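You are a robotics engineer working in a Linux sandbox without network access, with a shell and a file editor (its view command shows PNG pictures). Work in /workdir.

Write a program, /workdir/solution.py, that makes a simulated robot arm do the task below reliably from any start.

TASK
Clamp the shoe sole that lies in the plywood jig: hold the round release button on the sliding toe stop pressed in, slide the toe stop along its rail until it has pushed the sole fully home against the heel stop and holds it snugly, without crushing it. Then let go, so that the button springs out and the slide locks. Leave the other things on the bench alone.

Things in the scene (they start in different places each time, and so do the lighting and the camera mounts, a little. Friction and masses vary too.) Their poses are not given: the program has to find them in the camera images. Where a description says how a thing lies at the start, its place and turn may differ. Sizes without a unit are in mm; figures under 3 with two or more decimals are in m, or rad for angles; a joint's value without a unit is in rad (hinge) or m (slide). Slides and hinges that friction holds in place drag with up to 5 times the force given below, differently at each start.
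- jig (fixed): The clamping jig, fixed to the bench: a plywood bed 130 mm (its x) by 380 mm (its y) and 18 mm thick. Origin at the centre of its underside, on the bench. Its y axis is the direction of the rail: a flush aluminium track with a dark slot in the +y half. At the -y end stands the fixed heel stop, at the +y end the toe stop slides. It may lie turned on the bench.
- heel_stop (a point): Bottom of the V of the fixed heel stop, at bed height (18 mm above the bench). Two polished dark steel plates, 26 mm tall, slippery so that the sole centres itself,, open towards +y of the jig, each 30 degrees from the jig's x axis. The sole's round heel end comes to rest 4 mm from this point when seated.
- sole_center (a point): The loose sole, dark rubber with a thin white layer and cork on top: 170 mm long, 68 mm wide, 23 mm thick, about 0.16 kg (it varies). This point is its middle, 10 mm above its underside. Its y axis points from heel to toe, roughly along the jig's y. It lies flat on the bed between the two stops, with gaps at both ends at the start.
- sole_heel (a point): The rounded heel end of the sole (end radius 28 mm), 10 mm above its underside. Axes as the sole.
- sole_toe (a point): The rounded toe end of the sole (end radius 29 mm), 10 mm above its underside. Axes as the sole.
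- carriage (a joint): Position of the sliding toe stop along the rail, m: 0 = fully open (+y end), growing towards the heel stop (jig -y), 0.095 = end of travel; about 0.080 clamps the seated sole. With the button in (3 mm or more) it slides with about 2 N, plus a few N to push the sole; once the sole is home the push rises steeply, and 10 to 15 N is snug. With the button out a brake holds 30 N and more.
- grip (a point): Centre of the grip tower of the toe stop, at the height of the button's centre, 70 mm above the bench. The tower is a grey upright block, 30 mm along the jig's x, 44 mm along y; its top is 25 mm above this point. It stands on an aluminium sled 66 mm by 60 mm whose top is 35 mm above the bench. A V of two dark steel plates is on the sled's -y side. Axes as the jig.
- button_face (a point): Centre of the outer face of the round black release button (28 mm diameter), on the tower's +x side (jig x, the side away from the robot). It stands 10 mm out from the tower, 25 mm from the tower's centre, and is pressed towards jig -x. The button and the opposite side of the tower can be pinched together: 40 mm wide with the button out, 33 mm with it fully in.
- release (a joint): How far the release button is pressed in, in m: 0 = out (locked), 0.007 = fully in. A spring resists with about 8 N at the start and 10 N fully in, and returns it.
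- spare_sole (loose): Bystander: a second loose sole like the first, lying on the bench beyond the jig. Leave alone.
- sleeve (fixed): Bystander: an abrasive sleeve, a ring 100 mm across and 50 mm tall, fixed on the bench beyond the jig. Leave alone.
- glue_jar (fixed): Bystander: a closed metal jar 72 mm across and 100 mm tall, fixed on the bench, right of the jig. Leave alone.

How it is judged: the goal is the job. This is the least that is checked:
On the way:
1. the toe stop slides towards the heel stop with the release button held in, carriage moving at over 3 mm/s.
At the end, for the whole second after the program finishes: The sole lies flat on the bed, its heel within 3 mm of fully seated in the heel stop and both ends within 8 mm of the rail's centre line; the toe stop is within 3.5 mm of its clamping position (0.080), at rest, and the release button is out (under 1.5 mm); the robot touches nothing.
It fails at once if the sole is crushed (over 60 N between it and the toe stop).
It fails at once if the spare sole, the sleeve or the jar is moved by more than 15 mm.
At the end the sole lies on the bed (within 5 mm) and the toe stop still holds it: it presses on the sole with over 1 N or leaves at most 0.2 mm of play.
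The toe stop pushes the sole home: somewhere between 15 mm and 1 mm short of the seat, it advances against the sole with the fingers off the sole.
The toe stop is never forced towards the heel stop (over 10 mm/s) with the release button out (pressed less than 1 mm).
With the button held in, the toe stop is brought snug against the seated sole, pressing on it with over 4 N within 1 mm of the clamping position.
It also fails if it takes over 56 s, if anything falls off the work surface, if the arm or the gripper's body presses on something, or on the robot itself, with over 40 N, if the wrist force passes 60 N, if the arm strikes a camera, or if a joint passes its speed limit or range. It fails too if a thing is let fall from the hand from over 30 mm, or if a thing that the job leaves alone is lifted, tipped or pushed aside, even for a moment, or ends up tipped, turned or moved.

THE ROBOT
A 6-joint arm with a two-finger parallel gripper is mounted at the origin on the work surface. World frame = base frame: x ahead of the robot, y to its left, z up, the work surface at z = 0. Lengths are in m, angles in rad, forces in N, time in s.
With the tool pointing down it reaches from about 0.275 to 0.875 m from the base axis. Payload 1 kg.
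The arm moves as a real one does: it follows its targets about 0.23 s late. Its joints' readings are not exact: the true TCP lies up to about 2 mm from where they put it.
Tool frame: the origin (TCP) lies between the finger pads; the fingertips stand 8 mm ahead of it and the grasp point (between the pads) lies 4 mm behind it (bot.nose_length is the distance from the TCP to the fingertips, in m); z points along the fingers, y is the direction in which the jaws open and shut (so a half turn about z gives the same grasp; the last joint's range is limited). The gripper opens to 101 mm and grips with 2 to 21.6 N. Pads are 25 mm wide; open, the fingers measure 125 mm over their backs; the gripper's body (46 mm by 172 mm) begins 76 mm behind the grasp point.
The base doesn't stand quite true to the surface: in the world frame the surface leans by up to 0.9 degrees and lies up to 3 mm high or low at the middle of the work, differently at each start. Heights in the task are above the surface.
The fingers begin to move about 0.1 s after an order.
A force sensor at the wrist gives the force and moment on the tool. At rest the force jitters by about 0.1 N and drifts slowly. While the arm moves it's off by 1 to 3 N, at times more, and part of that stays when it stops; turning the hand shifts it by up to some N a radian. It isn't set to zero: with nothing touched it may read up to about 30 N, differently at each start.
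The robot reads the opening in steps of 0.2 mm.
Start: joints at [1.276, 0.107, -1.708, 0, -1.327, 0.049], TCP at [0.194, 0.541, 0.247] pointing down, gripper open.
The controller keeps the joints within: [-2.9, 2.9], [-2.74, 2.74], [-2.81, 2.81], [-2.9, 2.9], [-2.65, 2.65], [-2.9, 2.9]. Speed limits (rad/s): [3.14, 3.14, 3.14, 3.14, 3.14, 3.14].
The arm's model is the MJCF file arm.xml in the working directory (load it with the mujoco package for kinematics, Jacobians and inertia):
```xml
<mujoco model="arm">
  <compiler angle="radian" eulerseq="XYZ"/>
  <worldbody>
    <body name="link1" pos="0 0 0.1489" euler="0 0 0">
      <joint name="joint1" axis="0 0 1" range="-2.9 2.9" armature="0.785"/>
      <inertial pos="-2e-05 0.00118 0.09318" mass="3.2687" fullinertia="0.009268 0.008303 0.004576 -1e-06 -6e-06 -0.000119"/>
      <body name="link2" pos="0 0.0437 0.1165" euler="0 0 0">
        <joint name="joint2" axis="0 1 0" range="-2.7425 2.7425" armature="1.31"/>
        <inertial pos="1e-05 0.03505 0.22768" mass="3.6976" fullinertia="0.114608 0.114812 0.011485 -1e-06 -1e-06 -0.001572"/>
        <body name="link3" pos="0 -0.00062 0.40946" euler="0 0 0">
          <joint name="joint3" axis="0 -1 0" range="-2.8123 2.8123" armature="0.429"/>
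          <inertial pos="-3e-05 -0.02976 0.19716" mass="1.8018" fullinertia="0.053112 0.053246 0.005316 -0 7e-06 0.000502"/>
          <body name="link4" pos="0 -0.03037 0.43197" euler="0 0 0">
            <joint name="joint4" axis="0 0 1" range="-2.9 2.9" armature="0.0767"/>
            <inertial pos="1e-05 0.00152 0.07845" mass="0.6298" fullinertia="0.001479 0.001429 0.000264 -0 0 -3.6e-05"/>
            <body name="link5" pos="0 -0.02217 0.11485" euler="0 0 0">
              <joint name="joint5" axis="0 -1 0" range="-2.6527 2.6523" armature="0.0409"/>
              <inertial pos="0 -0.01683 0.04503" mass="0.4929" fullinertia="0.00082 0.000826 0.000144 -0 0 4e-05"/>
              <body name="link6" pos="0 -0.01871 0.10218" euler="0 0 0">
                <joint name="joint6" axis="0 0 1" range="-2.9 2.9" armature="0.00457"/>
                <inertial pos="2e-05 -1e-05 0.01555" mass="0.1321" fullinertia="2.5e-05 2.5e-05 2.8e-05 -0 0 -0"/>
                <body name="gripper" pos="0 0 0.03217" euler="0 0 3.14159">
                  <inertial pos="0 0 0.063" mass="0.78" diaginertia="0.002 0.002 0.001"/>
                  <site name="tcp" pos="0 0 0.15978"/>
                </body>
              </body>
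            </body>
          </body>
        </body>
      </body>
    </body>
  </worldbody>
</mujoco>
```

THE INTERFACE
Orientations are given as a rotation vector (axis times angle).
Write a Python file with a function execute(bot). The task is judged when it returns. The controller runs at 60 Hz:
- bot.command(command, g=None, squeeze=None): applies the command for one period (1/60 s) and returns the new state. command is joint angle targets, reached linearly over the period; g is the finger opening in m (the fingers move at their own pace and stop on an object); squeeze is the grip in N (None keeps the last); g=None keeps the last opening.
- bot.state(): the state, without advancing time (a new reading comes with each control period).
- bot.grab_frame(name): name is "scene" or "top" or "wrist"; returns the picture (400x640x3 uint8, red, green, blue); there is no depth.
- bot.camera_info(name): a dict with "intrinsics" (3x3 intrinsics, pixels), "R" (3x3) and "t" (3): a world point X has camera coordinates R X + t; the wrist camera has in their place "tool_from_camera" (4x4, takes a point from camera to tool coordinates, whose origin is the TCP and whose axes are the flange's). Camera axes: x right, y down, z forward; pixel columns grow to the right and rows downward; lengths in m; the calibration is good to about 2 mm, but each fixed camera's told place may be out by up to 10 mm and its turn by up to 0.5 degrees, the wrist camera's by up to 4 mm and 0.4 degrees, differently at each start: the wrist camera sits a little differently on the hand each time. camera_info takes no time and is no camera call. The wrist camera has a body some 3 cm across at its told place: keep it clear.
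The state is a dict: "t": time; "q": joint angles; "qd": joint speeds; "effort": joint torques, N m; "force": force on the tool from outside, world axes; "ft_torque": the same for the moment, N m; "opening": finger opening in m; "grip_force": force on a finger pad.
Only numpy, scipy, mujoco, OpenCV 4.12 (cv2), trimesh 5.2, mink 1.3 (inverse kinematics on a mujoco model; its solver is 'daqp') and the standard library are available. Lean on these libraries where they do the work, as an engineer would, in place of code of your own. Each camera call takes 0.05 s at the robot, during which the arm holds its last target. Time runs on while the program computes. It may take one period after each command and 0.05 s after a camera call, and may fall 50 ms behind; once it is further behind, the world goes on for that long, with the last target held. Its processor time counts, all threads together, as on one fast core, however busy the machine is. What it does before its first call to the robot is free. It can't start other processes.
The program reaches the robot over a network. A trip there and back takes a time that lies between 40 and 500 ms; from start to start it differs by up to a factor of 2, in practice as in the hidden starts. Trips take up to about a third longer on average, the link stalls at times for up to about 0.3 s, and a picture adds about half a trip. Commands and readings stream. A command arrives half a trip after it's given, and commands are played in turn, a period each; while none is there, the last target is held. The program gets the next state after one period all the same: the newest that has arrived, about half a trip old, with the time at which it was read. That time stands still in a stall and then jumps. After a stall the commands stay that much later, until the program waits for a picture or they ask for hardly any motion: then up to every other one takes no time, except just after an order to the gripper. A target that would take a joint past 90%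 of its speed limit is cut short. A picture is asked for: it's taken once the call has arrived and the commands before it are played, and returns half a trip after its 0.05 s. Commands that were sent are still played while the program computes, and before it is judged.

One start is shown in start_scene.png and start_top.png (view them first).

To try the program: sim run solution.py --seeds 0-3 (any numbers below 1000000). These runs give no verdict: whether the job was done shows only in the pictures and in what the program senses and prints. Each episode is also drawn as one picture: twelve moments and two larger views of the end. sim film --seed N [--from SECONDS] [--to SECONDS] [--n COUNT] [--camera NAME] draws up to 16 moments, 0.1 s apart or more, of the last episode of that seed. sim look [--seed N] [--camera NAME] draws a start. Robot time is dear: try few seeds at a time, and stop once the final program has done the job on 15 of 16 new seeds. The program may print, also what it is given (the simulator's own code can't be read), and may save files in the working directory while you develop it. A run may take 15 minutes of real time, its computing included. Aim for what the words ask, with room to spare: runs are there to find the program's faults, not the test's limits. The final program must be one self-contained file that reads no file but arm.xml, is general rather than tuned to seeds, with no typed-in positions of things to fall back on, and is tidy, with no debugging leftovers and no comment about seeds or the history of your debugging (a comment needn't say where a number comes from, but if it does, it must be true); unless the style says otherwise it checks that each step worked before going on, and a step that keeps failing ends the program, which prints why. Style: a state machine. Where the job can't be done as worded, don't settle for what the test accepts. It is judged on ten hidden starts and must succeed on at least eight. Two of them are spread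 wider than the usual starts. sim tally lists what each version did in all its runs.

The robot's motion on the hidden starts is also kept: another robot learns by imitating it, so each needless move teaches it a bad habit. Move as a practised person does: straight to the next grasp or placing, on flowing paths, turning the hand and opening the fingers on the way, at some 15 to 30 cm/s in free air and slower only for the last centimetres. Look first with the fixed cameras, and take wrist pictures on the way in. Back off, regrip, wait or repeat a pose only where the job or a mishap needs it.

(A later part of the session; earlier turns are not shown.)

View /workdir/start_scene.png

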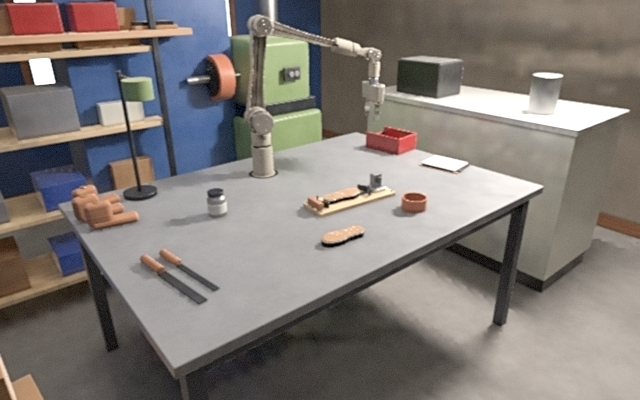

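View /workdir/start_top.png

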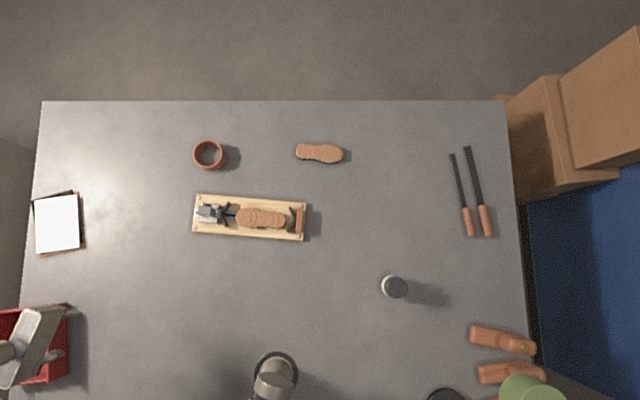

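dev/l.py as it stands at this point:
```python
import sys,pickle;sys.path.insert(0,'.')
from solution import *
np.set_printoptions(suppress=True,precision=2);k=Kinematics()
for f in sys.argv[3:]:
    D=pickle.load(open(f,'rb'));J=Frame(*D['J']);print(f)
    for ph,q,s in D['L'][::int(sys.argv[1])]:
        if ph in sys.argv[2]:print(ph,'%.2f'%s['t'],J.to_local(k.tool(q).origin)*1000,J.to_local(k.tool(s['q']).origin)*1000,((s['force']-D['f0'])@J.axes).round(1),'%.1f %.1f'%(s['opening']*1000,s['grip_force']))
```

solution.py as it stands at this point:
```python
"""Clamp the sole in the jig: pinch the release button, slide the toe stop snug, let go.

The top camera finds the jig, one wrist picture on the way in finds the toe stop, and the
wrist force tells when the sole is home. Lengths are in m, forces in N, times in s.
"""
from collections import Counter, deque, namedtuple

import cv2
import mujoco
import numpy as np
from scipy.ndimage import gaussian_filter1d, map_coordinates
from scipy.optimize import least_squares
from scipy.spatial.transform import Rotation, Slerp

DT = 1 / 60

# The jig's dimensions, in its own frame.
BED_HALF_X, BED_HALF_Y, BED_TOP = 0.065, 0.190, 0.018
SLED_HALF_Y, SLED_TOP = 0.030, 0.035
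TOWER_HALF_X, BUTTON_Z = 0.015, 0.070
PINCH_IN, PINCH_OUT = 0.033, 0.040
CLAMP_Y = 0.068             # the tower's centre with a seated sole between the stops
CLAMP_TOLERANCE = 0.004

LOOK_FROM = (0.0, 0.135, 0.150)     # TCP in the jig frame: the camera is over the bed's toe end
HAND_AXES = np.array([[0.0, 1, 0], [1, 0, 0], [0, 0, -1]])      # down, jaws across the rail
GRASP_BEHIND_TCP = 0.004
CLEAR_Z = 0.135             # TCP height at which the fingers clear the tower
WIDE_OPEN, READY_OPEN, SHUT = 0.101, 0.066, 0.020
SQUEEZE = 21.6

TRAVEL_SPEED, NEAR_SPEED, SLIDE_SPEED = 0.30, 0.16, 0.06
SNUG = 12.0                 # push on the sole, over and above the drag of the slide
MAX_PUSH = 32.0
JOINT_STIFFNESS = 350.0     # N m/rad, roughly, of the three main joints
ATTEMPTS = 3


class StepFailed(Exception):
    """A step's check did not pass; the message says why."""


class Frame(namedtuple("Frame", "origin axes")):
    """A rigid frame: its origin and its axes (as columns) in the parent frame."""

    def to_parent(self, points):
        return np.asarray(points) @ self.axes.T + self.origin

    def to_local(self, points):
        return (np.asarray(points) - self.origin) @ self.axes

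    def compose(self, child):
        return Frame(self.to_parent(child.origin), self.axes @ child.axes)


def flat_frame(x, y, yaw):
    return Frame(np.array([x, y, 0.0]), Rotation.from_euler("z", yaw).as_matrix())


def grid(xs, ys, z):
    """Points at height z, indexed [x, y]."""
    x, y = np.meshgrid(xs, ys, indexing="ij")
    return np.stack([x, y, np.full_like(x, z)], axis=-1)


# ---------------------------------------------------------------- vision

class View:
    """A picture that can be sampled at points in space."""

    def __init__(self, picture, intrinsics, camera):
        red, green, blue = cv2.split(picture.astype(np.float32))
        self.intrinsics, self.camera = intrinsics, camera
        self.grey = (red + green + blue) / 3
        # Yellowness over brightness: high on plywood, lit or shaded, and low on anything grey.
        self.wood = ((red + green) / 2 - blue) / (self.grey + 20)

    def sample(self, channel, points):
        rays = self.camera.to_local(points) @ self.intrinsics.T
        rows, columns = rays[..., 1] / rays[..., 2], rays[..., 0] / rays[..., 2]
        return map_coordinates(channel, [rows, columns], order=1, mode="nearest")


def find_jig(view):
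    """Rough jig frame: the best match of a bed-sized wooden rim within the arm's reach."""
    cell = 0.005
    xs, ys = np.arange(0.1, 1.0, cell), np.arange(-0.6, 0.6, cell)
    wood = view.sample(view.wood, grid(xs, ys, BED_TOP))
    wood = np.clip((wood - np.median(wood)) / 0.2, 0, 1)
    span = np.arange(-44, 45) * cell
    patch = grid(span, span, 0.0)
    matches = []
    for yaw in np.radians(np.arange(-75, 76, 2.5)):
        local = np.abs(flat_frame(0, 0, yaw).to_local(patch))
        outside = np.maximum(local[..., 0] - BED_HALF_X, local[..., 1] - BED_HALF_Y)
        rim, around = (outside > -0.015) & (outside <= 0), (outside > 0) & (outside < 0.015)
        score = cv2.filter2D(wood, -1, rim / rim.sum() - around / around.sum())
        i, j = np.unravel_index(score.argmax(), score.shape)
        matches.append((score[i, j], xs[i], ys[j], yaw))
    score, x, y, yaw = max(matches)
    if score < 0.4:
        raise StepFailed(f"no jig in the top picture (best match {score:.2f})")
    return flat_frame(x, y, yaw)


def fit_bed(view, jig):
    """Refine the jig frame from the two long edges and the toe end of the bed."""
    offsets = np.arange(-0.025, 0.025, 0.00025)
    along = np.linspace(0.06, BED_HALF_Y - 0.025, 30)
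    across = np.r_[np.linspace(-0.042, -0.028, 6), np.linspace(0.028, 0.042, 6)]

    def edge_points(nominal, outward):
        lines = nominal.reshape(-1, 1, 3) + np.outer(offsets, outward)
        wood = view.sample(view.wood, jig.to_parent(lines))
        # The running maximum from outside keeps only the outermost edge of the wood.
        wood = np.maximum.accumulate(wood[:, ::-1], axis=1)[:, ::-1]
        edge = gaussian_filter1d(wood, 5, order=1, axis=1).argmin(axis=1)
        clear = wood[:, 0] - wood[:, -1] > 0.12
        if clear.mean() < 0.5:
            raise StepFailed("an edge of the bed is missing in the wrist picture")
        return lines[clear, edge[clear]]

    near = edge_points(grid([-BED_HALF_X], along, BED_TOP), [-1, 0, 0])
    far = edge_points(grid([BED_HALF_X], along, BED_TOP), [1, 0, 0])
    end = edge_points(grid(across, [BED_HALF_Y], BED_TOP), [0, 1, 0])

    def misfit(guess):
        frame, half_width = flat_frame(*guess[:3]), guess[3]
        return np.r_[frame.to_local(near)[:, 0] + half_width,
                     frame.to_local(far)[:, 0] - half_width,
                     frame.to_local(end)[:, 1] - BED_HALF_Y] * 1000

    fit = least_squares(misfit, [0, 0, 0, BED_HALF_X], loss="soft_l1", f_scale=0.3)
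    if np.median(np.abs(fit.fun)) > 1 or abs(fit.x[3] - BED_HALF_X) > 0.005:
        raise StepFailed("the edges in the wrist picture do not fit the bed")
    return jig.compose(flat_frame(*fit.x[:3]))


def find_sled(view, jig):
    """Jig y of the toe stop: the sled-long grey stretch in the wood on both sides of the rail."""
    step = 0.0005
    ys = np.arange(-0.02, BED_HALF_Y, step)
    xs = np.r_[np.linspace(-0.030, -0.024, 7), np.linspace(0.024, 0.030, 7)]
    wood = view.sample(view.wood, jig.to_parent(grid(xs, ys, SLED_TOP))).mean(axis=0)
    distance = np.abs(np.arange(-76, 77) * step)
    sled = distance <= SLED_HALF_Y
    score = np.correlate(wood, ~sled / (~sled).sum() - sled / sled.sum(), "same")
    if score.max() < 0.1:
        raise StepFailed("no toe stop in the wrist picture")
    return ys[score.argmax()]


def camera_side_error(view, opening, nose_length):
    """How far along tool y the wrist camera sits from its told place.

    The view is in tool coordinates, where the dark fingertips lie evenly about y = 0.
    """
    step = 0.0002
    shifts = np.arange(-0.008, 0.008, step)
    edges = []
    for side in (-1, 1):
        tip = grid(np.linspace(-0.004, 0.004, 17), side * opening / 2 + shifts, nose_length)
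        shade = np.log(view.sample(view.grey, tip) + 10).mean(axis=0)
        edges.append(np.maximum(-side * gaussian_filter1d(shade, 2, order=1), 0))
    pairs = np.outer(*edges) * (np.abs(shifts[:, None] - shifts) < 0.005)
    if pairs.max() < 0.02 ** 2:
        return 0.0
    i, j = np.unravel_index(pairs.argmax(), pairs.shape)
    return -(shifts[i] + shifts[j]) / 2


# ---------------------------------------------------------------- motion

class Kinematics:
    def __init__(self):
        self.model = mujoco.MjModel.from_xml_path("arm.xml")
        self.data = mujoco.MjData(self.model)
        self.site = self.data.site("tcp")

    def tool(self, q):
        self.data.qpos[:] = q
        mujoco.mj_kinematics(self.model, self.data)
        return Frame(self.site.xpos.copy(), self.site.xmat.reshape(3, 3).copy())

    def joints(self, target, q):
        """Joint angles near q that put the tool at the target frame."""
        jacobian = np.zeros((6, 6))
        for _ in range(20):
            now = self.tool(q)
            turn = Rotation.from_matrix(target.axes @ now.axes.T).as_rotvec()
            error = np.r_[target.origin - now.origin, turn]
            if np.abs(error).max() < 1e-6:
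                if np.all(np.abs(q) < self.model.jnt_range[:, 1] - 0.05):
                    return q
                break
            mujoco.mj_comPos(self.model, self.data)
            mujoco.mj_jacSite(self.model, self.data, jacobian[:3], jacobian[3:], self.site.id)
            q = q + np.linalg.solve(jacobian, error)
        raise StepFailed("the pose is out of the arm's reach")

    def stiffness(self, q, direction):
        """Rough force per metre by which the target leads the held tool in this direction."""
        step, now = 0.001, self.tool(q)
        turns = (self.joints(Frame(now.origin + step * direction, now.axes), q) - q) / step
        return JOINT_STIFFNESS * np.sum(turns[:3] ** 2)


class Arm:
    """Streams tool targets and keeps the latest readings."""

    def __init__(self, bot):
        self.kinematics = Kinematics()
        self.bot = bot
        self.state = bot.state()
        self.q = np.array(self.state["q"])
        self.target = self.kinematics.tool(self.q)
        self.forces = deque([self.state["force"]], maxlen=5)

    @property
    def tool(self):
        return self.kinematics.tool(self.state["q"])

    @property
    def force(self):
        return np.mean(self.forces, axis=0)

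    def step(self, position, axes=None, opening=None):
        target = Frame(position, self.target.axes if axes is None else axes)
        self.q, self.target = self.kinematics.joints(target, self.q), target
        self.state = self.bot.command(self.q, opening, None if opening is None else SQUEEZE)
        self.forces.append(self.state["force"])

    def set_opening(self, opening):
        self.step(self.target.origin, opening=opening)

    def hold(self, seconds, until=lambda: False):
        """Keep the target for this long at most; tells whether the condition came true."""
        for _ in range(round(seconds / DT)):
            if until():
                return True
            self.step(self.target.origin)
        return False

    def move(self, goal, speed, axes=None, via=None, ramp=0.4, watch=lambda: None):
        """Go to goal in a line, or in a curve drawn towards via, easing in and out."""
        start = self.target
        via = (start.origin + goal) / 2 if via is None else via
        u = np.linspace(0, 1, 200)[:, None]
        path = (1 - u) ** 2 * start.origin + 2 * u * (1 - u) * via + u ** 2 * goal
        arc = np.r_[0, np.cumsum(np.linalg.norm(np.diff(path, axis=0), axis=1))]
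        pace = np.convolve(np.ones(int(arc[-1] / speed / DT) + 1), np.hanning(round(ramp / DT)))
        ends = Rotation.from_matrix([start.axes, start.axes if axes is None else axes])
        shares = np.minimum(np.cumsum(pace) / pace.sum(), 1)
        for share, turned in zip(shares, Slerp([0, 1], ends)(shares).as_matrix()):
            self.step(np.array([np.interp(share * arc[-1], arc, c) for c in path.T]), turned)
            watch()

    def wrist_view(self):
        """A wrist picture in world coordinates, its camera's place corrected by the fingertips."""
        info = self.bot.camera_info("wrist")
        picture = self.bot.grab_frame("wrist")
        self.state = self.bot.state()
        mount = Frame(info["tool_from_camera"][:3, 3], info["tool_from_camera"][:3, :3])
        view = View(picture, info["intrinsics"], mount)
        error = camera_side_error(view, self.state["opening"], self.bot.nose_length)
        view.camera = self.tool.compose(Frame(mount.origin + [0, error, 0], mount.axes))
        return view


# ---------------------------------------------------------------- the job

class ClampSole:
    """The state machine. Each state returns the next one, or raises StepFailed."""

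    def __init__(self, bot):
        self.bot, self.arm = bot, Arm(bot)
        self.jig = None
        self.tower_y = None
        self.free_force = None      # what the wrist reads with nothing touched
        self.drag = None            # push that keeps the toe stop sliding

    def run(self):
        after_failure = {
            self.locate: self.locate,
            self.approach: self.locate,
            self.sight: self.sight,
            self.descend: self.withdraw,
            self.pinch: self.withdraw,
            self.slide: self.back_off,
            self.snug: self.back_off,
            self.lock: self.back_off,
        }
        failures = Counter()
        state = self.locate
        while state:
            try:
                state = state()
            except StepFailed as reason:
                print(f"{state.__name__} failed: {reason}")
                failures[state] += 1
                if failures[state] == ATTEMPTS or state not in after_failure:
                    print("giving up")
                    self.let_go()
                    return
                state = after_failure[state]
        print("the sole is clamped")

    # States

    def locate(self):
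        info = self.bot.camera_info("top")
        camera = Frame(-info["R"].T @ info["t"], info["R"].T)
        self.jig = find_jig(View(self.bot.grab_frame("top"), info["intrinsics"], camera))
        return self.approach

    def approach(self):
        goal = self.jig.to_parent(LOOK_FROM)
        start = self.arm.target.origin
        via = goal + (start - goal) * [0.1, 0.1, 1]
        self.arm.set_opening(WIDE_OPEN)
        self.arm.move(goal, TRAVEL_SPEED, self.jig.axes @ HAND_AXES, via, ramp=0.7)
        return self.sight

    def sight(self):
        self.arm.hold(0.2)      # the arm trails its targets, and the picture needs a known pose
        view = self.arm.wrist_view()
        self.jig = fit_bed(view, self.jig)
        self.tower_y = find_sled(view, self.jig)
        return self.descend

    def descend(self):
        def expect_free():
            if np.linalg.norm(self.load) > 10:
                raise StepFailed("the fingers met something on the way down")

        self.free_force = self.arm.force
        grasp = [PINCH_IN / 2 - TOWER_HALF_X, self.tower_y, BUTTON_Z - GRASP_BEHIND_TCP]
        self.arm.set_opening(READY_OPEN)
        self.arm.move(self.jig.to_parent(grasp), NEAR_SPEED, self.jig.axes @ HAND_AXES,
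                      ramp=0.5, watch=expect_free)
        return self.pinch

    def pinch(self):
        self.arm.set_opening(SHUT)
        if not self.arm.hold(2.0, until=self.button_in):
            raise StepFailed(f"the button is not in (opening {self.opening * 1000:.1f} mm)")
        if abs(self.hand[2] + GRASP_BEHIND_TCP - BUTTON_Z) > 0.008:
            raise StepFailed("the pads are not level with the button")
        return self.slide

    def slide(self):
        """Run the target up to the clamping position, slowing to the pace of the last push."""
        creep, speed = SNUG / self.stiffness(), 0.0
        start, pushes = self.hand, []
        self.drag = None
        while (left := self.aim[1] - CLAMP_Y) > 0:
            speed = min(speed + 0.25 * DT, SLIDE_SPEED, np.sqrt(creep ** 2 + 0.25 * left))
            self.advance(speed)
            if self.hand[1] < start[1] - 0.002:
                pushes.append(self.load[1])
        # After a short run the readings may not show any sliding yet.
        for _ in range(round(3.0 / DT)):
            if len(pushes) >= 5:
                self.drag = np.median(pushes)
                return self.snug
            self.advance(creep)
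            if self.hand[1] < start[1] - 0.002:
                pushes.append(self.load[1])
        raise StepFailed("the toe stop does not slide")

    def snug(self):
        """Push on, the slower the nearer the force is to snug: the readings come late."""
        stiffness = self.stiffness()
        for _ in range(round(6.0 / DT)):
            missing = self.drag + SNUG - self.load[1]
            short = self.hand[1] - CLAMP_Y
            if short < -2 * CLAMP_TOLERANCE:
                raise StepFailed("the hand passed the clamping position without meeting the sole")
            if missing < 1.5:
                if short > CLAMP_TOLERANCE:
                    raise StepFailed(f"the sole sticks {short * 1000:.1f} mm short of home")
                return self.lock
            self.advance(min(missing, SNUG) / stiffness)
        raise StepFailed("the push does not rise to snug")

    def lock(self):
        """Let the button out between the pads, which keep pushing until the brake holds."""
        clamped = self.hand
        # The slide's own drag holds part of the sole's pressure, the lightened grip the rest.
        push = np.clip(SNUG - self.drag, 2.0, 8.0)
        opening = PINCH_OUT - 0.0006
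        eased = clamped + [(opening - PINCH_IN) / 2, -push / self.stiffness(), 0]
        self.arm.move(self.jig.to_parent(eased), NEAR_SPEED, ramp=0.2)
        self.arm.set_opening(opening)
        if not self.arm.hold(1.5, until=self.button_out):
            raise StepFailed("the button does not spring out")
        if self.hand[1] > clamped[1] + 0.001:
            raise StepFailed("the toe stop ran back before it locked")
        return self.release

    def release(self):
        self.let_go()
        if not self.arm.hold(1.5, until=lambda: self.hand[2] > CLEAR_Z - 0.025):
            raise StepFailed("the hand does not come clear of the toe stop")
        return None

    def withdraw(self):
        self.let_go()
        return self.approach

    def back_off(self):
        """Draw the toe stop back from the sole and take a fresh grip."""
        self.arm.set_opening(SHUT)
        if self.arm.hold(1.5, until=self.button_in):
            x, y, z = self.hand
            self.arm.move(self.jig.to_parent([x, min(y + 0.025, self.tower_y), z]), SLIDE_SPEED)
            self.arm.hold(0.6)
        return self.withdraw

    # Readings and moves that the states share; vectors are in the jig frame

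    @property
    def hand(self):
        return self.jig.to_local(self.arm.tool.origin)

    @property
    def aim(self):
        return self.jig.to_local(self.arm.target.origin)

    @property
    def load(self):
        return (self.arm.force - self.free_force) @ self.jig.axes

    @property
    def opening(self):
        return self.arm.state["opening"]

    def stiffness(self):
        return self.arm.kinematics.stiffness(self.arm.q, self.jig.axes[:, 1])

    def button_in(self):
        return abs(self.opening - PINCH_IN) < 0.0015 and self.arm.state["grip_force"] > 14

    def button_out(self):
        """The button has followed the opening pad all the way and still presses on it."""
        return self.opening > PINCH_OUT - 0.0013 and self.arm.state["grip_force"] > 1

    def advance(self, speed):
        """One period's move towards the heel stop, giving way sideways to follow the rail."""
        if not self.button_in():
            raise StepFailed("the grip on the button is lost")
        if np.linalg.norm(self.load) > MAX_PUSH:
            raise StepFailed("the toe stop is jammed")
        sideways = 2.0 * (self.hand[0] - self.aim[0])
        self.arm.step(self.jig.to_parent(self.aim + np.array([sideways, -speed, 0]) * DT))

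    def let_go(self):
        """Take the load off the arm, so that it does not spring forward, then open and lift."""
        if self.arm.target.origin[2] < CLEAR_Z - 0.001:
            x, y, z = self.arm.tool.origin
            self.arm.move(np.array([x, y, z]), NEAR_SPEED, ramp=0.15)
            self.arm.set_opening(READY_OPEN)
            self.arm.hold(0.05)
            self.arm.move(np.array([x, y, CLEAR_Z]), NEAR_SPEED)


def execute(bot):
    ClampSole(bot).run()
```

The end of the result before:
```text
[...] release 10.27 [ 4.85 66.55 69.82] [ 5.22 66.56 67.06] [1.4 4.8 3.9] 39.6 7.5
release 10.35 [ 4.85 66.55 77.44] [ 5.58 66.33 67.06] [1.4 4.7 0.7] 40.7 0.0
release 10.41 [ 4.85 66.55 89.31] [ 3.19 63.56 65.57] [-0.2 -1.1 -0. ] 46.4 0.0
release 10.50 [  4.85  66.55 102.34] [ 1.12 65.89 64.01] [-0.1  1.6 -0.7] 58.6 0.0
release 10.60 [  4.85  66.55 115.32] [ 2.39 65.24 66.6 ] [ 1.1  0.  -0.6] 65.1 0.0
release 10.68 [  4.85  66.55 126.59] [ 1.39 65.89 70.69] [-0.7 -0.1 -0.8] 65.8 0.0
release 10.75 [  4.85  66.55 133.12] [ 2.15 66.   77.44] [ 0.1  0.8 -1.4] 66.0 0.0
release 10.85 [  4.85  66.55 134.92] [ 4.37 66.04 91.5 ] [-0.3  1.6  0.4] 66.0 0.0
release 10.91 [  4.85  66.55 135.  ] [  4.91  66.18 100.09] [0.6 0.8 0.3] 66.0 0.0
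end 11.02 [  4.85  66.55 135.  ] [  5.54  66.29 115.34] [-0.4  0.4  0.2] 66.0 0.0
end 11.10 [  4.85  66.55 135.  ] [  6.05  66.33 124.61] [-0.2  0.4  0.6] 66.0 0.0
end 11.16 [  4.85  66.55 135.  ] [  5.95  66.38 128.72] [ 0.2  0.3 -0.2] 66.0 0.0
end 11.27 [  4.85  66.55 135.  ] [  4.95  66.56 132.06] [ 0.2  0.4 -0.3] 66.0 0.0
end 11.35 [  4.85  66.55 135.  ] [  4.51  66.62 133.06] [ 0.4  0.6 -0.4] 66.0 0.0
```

```bash
cd /workdir; python - <<'E'
h=open('solution.py').read()
a=h.index('    def slide(self)');b=h.index('    def snug(self)')
h=h[:a]+'''    def slide(self):
        """Run up to the clamping position, measuring the drag and slowing for the last push."""
        stiffness = self.stiffness()
        creep = PUSH_RATE * SNUG / stiffness
        start_y, speed, pushes = self.hand[1], 0.0, []
        self.drag = 0.0
        while True:
            # The arm is springy: the target has to lead the hand by drag / stiffness.
            left = max(self.aim[1] - CLAMP_Y + self.drag / stiffness, 0)
            if left == 0 and len(pushes) >= 5:
                return self.snug
            braking = np.sqrt(creep ** 2 + 2 * SLIDE_ACCELERATION * left)
            speed = min(speed + SLIDE_ACCELERATION * DT, SLIDE_SPEED, braking)
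            self.advance(speed)
            if self.hand[1] < start_y - 0.002:
                pushes.append(self.load[1])
                self.drag = np.median(pushes)

'''+h[b:]
h=h.replace("if missing < 1.5:","if missing < 3.0:       # the targets already under way add the rest")
h=h.replace("self.advance(min(missing, SNUG) / stiffness)","self.advance(PUSH_RATE * min(missing, SNUG) / stiffness)")
h=h.replace("MAX_PUSH = 32.0\n","PUSH_RATE = 1.3             # N/s by which the push grows, per N still missing\nMAX_PUSH = 32.0\n")
h=h.replace("0.30, 0.16, 0.06\n","0.30, 0.16, 0.06\nSLIDE_ACCELERATION = 0.2\n")
h=h.replace('''        sideways = 2.0 * (self.hand[0] - self.aim[0])
        self.arm.step(self.jig.to_parent(self.aim + np.array([sideways, -speed, 0]) * DT))''','''        velocity = 2.0 * (self.hand - self.aim)
        velocity[1] = -speed
        self.arm.step(self.jig.to_parent(self.aim + velocity * DT))''').replace("giving way sideways to follow the rail","giving way across it to follow the rail").replace("One period's move towards the heel stop, giving way across it to follow the rail","One period's move towards the heel stop, giving way in x and z to follow the rail")
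open('solution.py','w').write(h)
E
cat > dev/s.py <<'E'
import sys,pickle,glob,os;sys.path.insert(0,'.')
from solution import *
k=Kinematics();tiles=[]
for f in sorted(glob.glob('dev/d_*'),key=os.path.getmtime):
    D=pickle.load(open(f,'rb'));J=Frame(*D['J']);L=D['L'];ph=np.array([l[0] for l in L])
    P=np.array([J.to_local(k.tool(l[2]['q']).origin) for l in L])*1000;F=gaussian_filter1d(np.array([(l[2]['force']-D['f0'])@J.axes for l in L]),2,axis=0)
    G=np.array([l[2]['grip_force'] for l in L]);O=np.array([l[2]['opening'] for l in L]);i=F[:,1].argmax()
    sl=np.where(ph=='slide')[0];drag=np.median(F[sl[-15:],1]);lk=np.where((G>5)&(np.arange(len(L))>i))[0]
    _,im,s,c=D['im'][1];T=c['tool_from_camera'];e=camera_side_error(View(im,c['intrinsics'],Frame(T[:3,3],T[:3,:3])),s['opening'],.008)
    print(f,'e %.1f xerr %.1f drag %.1f sole %.1f y %.1f back %.2f open %.1f Fx %.1f Fz %.1f T %.1f'%(e*1000,P[sl[5],0]-1.5,drag,F[i,1]-drag,P[i,1],P[lk,1].max()-P[i,1],O[lk].max()*1000,abs(F[sl[0]:,0]).max(),abs(F[sl[0]:,2]).max(),L[np.where(ph=='end')[0][0]][2]['t']))
    _,top,_,c=D['im'][-1];v=View(top,c['intrinsics'],Frame(-c['R'].T@c['t'],c['R'].T))
    g=J.to_parent(grid(np.linspace(-.08,.08,160),np.linspace(.2,-.2,400),.035));t=np.dstack([v.sample(top[...,n].astype(float),g).T for n in range(3)]).astype(np.uint8)
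    tiles.append(np.hstack([D['im'][-2][1][:,180:440],t]))
while len(tiles)%4:tiles.append(tiles[0]*0)
cv2.imwrite('dev/m.png',np.vstack([np.hstack(tiles[i:i+4]) for i in range(0,len(tiles),4)])[...,::-1])
E
rm dev/d_*; cat solution.py dev/tail.py > dev/run.py; sim run dev/run.py --seeds 5-8 | grep -vE '^    (descend|pinch|slide|snug|lock|release) [0-9]'; python dev/s.py
```

View /workdir/dev/m.png

```text
seed 5: ran (13.17 s, 0.12 s of it while the program computed)
  peaks (forces smoothed over 0.04 s; joint_speed as a share of its limit): {'wrist_N': 16.55, 'joint_speed': 0.23}
  printed:
    the sole is clamped
    start 0.14650000000000016 final sled 0.06750000000000007 [0.60078295 0.14769538 0.        ]
    dev/d_70020.pkl
seed 6: ran (12.22 s, 0.16 s of it while the program computed)
  peaks (forces smoothed over 0.04 s; joint_speed as a share of its limit): {'wrist_N': 18.28, 'joint_speed': 0.22}
  printed:
    the sole is clamped
    start 0.13000000000000014 final sled 0.06650000000000007 [ 0.60324082 -0.01918475  0.        ]
    dev/d_6226.pkl
seed 7: ran (12.72 s, 0.16 s of it while the program computed)
  peaks (forces smoothed over 0.04 s; joint_speed as a share of its limit): {'wrist_N': 19.49, 'joint_speed': 0.21}
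  printed:
    the sole is clamped
    start 0.12800000000000014 final sled 0.06650000000000007 [0.54811987 0.00886831 0.        ]
    dev/d_11820.pkl
seed 8: ran (11.91 s, 0.2 s of it while the program computed)
  peaks (forces smoothed over 0.04 s; joint_speed as a share of its limit): {'wrist_N': 19.01, 'joint_speed': 0.29}
  printed:
    the sole is clamped
    start 0.14600000000000016 final sled 0.06850000000000007 [0.49953445 0.11526621 0.        ]
    dev/d_27798.pkl
seed 5 drawn, picture: /workdir/pics/film_13_5.png
seed 6 drawn, picture: /workdir/pics/film_13_6.png
seed 7 drawn, picture: /workdir/pics/film_13_7.png
seed 8 drawn, picture: /workdir/pics/film_13_8.png
4 run
dev/d_6226.pkl e -2.3 xerr -2.6 drag 6.8 sole 11.5 y 66.8 back 0.11 open 39.8 Fx 6.0 Fz 5.7 T 9.8
dev/d_70020.pkl e -2.3 xerr -0.3 drag 7.3 sole 10.1 y 67.2 back 0.08 open 39.6 Fx 3.0 Fz 4.3 T 10.7
dev/d_11820.pkl e 0.1 xerr -3.9 drag 8.8 sole 11.3 y 67.8 back 0.09 open 39.8 Fx 8.4 Fz 6.3 T 10.1
dev/d_27798.pkl e -0.1 xerr -1.0 drag 8.3 sole 10.6 y 68.2 back 0.12 open 39.8 Fx 3.3 Fz 6.0 T 9.5
```

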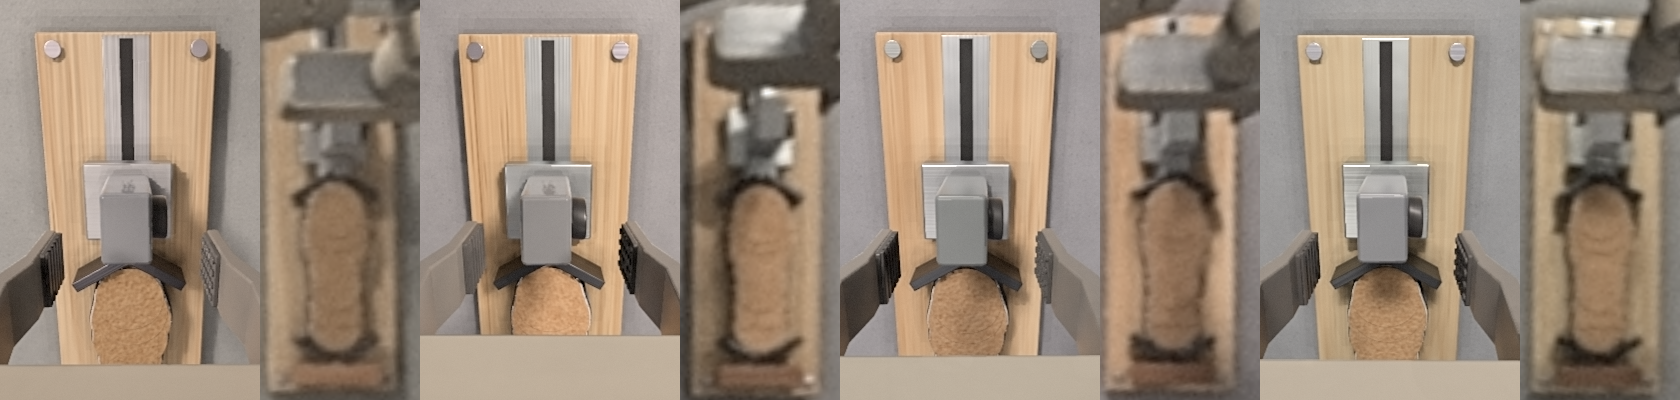

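```bash
cd /workdir; for f in 11820 6226 70020; do python dev/l.py 5 approach,sight,descend dev/d_$f.pkl | tail -26 | head -18; echo; done;  python dev/l.py 5 pinch dev/d_11820.pkl
python - <<'E'
import pickle,cv2,numpy as np
cv2.imwrite('dev/z.png',np.vstack([cv2.resize(pickle.load(open(f'dev/d_{f}.pkl','rb'))['im'][1][1][100:340,140:480,::-1],None,fx=2.5,fy=2.5) for f in (11820,6226)]))
E
```

View /workdir/dev/z.png

```text
approach 2.49 [-49.38 163.87 187.08] [-188.33  265.9   225.96] [1.1 1.8 0.1] 100.7 0.0
approach 2.58 [-33.19 152.08 176.95] [-166.81  249.54  221.64] [-1.4  0.7  1.2] 100.7 0.0
approach 2.62 [-21.13 143.28 166.53] [-156.85  242.28  219.96] [-0.9 -0.4  1. ] 100.7 0.0
approach 2.73 [-13.91 138.02 157.83] [-132.88  225.1   215.4 ] [ 1.  -0.1  0.3] 100.7 0.0
approach 2.83 [-10.58 135.58 152.49] [-107.3   206.34  208.8 ] [-1.7  0.8 -0.2] 100.7 0.0
approach 2.89 [ -9.47 134.78 150.39] [-93.58 196.37 204.65] [-1.2  0.4 -0.4] 100.7 0.0
approach 2.98 [ -9.27 134.64 150.01] [-72.45 181.02 196.91] [-1.5  0.3  1.5] 100.7 0.0
sight 3.08 [ -9.27 134.63 150.  ] [-52.93 166.57 187.38] [ 0.4  0.6 -0.9] 100.7 0.0
sight 3.15 [ -9.27 134.63 150.  ] [-39.35 156.16 178.58] [0.5 0.2 0. ] 100.7 0.0
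sight 3.25 [ -9.27 134.63 150.  ] [-26.07 145.42 167.01] [-0.6 -0.5 -0.9] 100.7 0.0
descend 3.75 [ -9.27 134.63 149.96] [ -9.69 135.35 150.87] [-1.6  0.8  0.1] 100.7 0.0
descend 3.84 [ -9.14 134.55 148.99] [ -9.51 135.17 150.57] [-1.2  0.8  0.1] 100.7 0.0
descend 3.92 [ -8.63 134.24 144.99] [ -9.42 135.04 150.4 ] [-1.3  0.6  0.2] 100.7 0.0
descend 4.00 [ -7.56 133.58 136.68] [ -9.37 134.91 150.25] [-1.1  1.   0.2] 100.7 0.0
descend 4.09 [ -6.06 132.66 124.96] [ -9.32 134.81 150.16] [-1.2  1.  -0.2] 94.0 0.0
descend 4.17 [ -4.39 131.63 111.94] [ -9.25 134.76 150.08] [-1.3  0.9  0.3] 83.0 0.0
descend 4.23 [ -2.71 130.59  98.81] [ -9.07 134.78 149.93] [-1.3  1.1  0.3] 74.7 0.0
descend 4.33 [ -1.07 129.59  86.07] [ -7.97 135.02 148.62] [-1.3  1.1  0.4] 67.1 0.0

approach 2.64 [-31.76 157.69 181.4 ] [-166.29  272.51  227.19] [ 0.4  0.1 -0. ] 100.7 0.0
approach 2.73 [-18.81 146.7  170.66] [-145.75  255.01  223.08] [ 1.   1.1 -1.8] 100.7 0.0
approach 2.81 [-10.29 139.47 160.92] [-128.93  240.77  219.31] [-0.6 -1.7  0.3] 100.7 0.0
approach 2.89 [ -5.88 135.73 154.16] [-110.32  225.04  214.47] [-1.4 -0.7 -1. ] 100.7 0.0
approach 2.98 [ -4.16 134.27 150.92] [-91.86 209.4  208.73] [-1.3 -0.5 -0.5] 100.7 0.0
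approach 3.07 [ -3.75 133.92 150.06] [-71.81 192.43 201.16] [0.1 0.6 0.5] 100.7 0.0
approach 3.13 [ -3.72 133.89 150.  ] [-57.72 180.43 194.63] [-0.8  1.8  1.1] 100.7 0.0
sight 3.23 [ -3.72 133.89 150.  ] [-38.72 163.84 183.18] [0.3 0.8 0.7] 100.7 0.0
sight 3.31 [ -3.72 133.89 150.  ] [-27.33 153.43 173.89] [-0.   0.2 -0.5] 100.7 0.0
descend 3.79 [ -3.72 133.89 150.  ] [ -4.33 134.9  151.27] [-0.5  0.3 -0. ] 100.7 0.0
descend 3.88 [ -3.69 133.87 149.61] [ -4.03 134.65 150.87] [-0.5  0.2 -0.4] 100.7 0.0
descend 3.93 [ -3.54 133.76 147.08] [ -3.93 134.53 150.72] [-0.1  0.2 -0.6] 100.7 0.0
descend 4.03 [ -3.13 133.45 140.51] [ -3.82 134.32 150.47] [-0.5  0.  -0.4] 100.2 0.0
descend 4.12 [ -2.47 132.96 129.93] [ -3.76 134.18 150.29] [-0.5  0.3 -0.3] 91.9 0.0
descend 4.20 [ -1.68 132.37 117.19] [ -3.5  134.12 150.02] [-0.1  0.4 -0.2] 80.5 0.0
descend 4.29 [ -0.86 131.76 104.06] [ -2.51 134.24 148.81] [-0.4  0.4  0.3] 69.2 0.0
descend 4.38 [ -0.06 131.16  91.04] [ -1.95 134.11 145.78] [-0.3  0.9  0.3] 66.6 0.0
descend 4.47 [  0.67 130.62  79.32] [ -1.37 133.84 138.71] [-0.3  0.1  0.4] 66.0 0.0

approach 2.48 [-37.6  146.47 186.04] [-158.13  198.29  225.26] [-0.5  0.1  0.3] 100.7 0.0
approach 2.55 [-21.6  139.65 174.39] [-138.56  189.97  221.04] [-0.4  0.9 -0. ] 100.7 0.0
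approach 2.66 [-10.89 135.09 163.45] [-109.85  177.83  213.83] [-0.4  1.7  0.4] 100.7 0.0
approach 2.73 [ -5.25 132.69 155.48] [-92.34 170.43 208.41] [-0.7  2.   0.5] 100.7 0.0
approach 2.79 [ -2.97 131.72 151.38] [-75.08 163.05 202.04] [0.3 1.3 0.6] 100.7 0.0
approach 2.89 [ -2.34 131.45 150.13] [-50.95 152.51 190.51] [ 0.2  0.6 -0.5] 100.7 0.0
approach 2.98 [ -2.28 131.43 150.  ] [-32.64 144.01 178.36] [1.  0.  0.9] 100.7 0.0
sight 3.08 [ -2.28 131.43 150.  ] [-19.66 137.53 166.49] [-0.3  1.3 -0.9] 100.7 0.0
sight 3.14 [ -2.28 131.43 150.  ] [-13.56 134.59 159.72] [-0.4 -0.3 -0.4] 100.7 0.0
descend 3.56 [ -2.28 131.43 150.  ] [ -2.9  132.27 151.13] [-0.6  0.9 -0.2] 100.7 0.0
descend 3.62 [ -2.27 131.46 149.8 ] [ -2.74 132.13 150.85] [-1.   0.9 -0.3] 100.7 0.0
descend 3.68 [ -2.19 131.8  147.93] [ -2.62 132.   150.66] [-0.8  1.1 -0.1] 100.7 0.0
descend 3.80 [ -1.94 132.79 142.42] [ -2.45 131.75 150.38] [-0.7  0.8 -0.2] 100.7 0.0
descend 3.89 [ -1.51 134.51 132.83] [ -2.37 131.62 150.23] [-0.9  1.1 -0.3] 94.0 0.0
descend 3.98 [ -0.96 136.68 120.72] [ -2.31 131.55 150.13] [-0.7  0.9 -0.1] 83.0 0.0
descend 4.07 [ -0.39 138.96 108.  ] [ -2.08 131.68 149.86] [-0.8  1.   0.4] 70.4 0.0
descend 4.14 [  0.18 141.24  95.28] [ -1.49 132.13 148.81] [-1.2  0.8 -0.2] 66.9 0.0
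descend 4.23 [  0.73 143.42  83.17] [ -0.12 133.07 144.93] [-0.4  1.   0.9] 66.2 0.0

dev/d_11820.pkl
pinch 4.75 [  1.5 128.   66. ] [ -2.86 130.72 100.21] [-1.2  1.4 -0. ] 66.0 0.0
pinch 4.83 [  1.5 128.   66. ] [ -1.67 129.62  88.39] [-1.6  0.8  0.2] 66.0 0.0
pinch 4.89 [  1.5 128.   66. ] [ -1.09 128.91  81.26] [-1.8  0.5 -0.2] 66.0 0.0
pinch 4.96 [  1.5 128.   66. ] [ -0.48 128.34  75.09] [-1.3  1.   0.5] 66.0 0.0
pinch 5.08 [  1.5 128.   66. ] [  0.78 128.13  69.65] [-1.2  1.5  0.4] 65.5 0.0
pinch 5.14 [  1.5 128.   66. ] [  1.41 128.27  68.52] [-1.1  1.   0.3] 59.3 0.0
pinch 5.26 [  1.5 128.   66. ] [  1.85 128.34  67.54] [-1.1  1.   0.6] 43.5 0.0
pinch 5.33 [  1.5 128.   66. ] [ -2.37 128.3   67.31] [-8.6  0.5  4.8] 33.1 14.7
```

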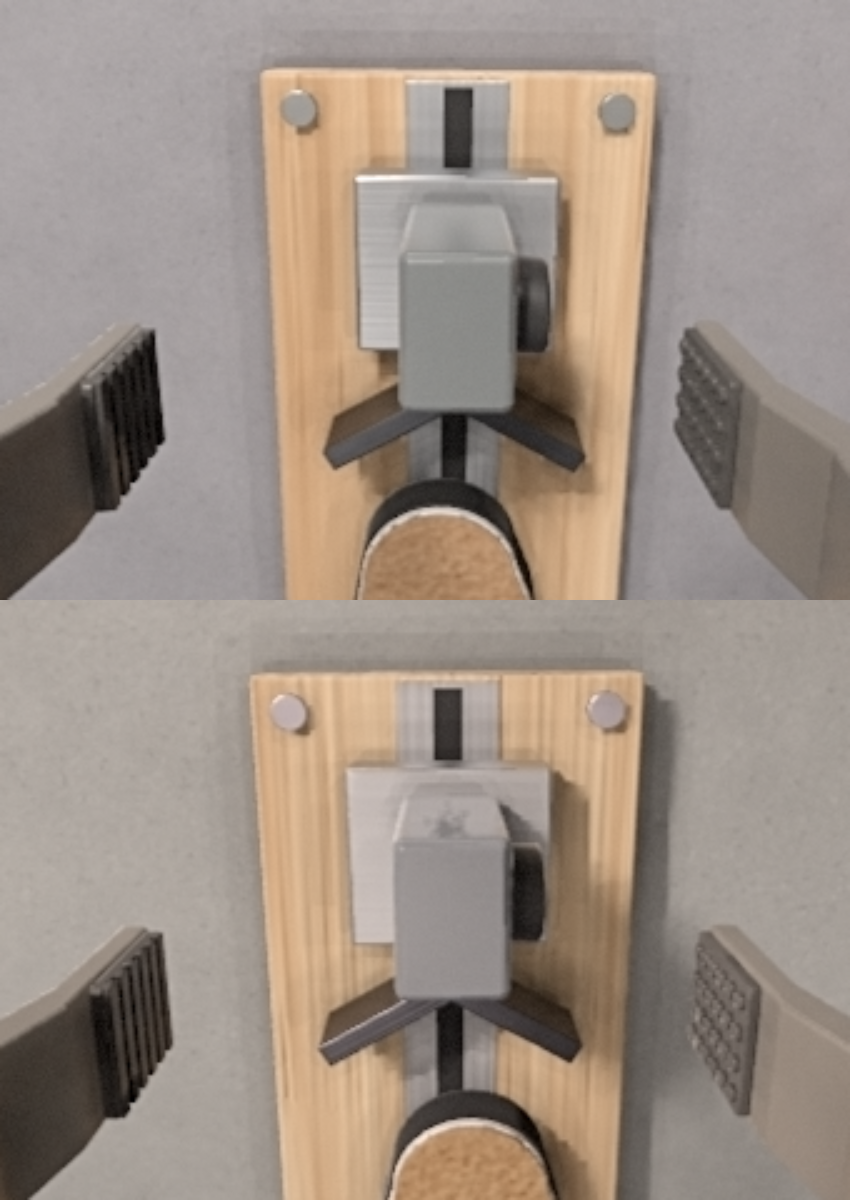

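```bash
cd /workdir; sed -i 's/via = goal + (start - goal) \* \[0.1, 0.1, 1\]/via = np.r_[goal[:2], start[2]]/; s/0.101, 0.066, 0.020/0.101, 0.070, 0.020/; s/CLAMP_Y = 0.068/CLAMP_Y = 0.067/; s/SNUG = 12.0/SNUG = 13.0/; s/self.arm.hold(0.2)      #/self.arm.hold(0.25)     #/' solution.py
grep -nE 'via = |READY_OPEN,|^CLAMP_Y|^SNUG|hold\(0.25' solution.py
cat solution.py dev/tail.py > dev/fault.py; cat >> dev/fault.py <<'E'
_fs=find_sled;_n=[0]
def find_sled(v,j):
    _n[0]+=1
    return _fs(v,j)+(0.031 if _n[0]==1 else 0)
_sn=ClampSole.snug;_m=[0]
def snug(s):
    _m[0]+=1;r=_sn(s)
    if _m[0]==1: raise StepFailed('injected')
    return r
ClampSole.snug=snug
E
rm -f dev/d_*; sim run dev/fault.py --seeds 9; python dev/s.py
```

```text
22:CLAMP_Y = 0.067             # the tower's centre with a seated sole between the stops
29:WIDE_OPEN, READY_OPEN, SHUT = 0.101, 0.070, 0.020
34:SNUG = 13.0                 # push on the sole, over and above the drag of the slide
249:        via = (start.origin + goal) / 2 if via is None else via
321:        via = np.r_[goal[:2], start[2]]
327:        self.arm.hold(0.25)     # the arm trails its targets, and the picture needs a known pose
seed 9: ran (25.67 s, 0.12 s of it while the program computed)
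  peaks (forces smoothed over 0.04 s; joint_speed as a share of its limit): {'wrist_N': 20.2, 'joint_speed': 0.26}
  printed:
    descend 4.75 [  2.5 157.9 102.1] [ 0.4 -0.3  0.5] None 890 0.06991499999999999
    pinch failed: the button is not in (opening 29.4 mm)
    withdraw 7.8083 [  0.3 177.6  89.7] [ 0.1  0.2 -0.3] None 897 0.06991499999999999
    approach 8.7 [  0.8 156.9 137.2] [-0.3  0.9  0.1] None 846 0.100713
    sight 9.3667 [  0.  135.5 149.6] [ 0.3 -0.2  0.2] None 847 0.100713
    descend 10.4 [  1.1 141.8 101.4] [-0.2  0.3  0.1] None 853 0.06991499999999999
    pinch 11.0417 [  2.1 147.   67.5] [0.4 0.6 0.3] None 853 0.032922
    slide 12.65 [ 1.8 91.4 67.6] [-2.7  4.3  4.9] 4.1 816 0.032922
    snug failed: injected
    back_off 15.3083 [ 1.7 91.6 67.6] [ 0.7 -2.8  3.6] 4.1 818 0.032922
    withdraw 16.3417 [ 1.4 92.6 97.3] [-0.6  0.2  0.5] 4.1 818 0.06991499999999999
    approach 17.2167 [  0.5 112.9 136.3] [-0.5 -0.1 -0. ] 4.1 848 0.100713
    sight 17.825 [  0.3 133.8 149.6] [-0.8  0.2  0.4] 4.1 848 0.100713
    descend 18.9167 [  1.2 107.8  96.7] [0.5 1.4 0.2] 4.1 820 0.06991499999999999
    pinch 19.5583 [ 2.2 93.  67.3] [ 1.6  0.3 -0.1] 4.1 820 0.032922
    slide 20.3583 [ 2.2 81.9 67.4] [-1.1  4.   3.3] 3.9 817 0.032922
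    snug 21.1583 [ 2.1 67.8 67.4] [-0.7 14.   5. ] 3.9 820 0.032922
    lock 21.9167 [ 4.9 67.5 67.3] [ 0.9 13.4  4.7] 3.9 810 0.038763
    release 23.15 [  5.7  67.1 111.5] [-0.8 -0.8  0.7] 3.9 809 0.06991499999999999
    the sole is clamped
    start 0.0925000000000001 final sled 0.06850000000000007 [0.65285564 0.06343555 0.        ]
    dev/d_39910.pkl
seed 9 drawn, picture: /workdir/pics/film_14_9.png
1 run
dev/d_39910.pkl e -2.8 xerr 0.9 drag 3.9 sole 15.4 y 66.3 back 26.68 open 39.6 Fx 3.9 Fz 6.4 T 23.2
```

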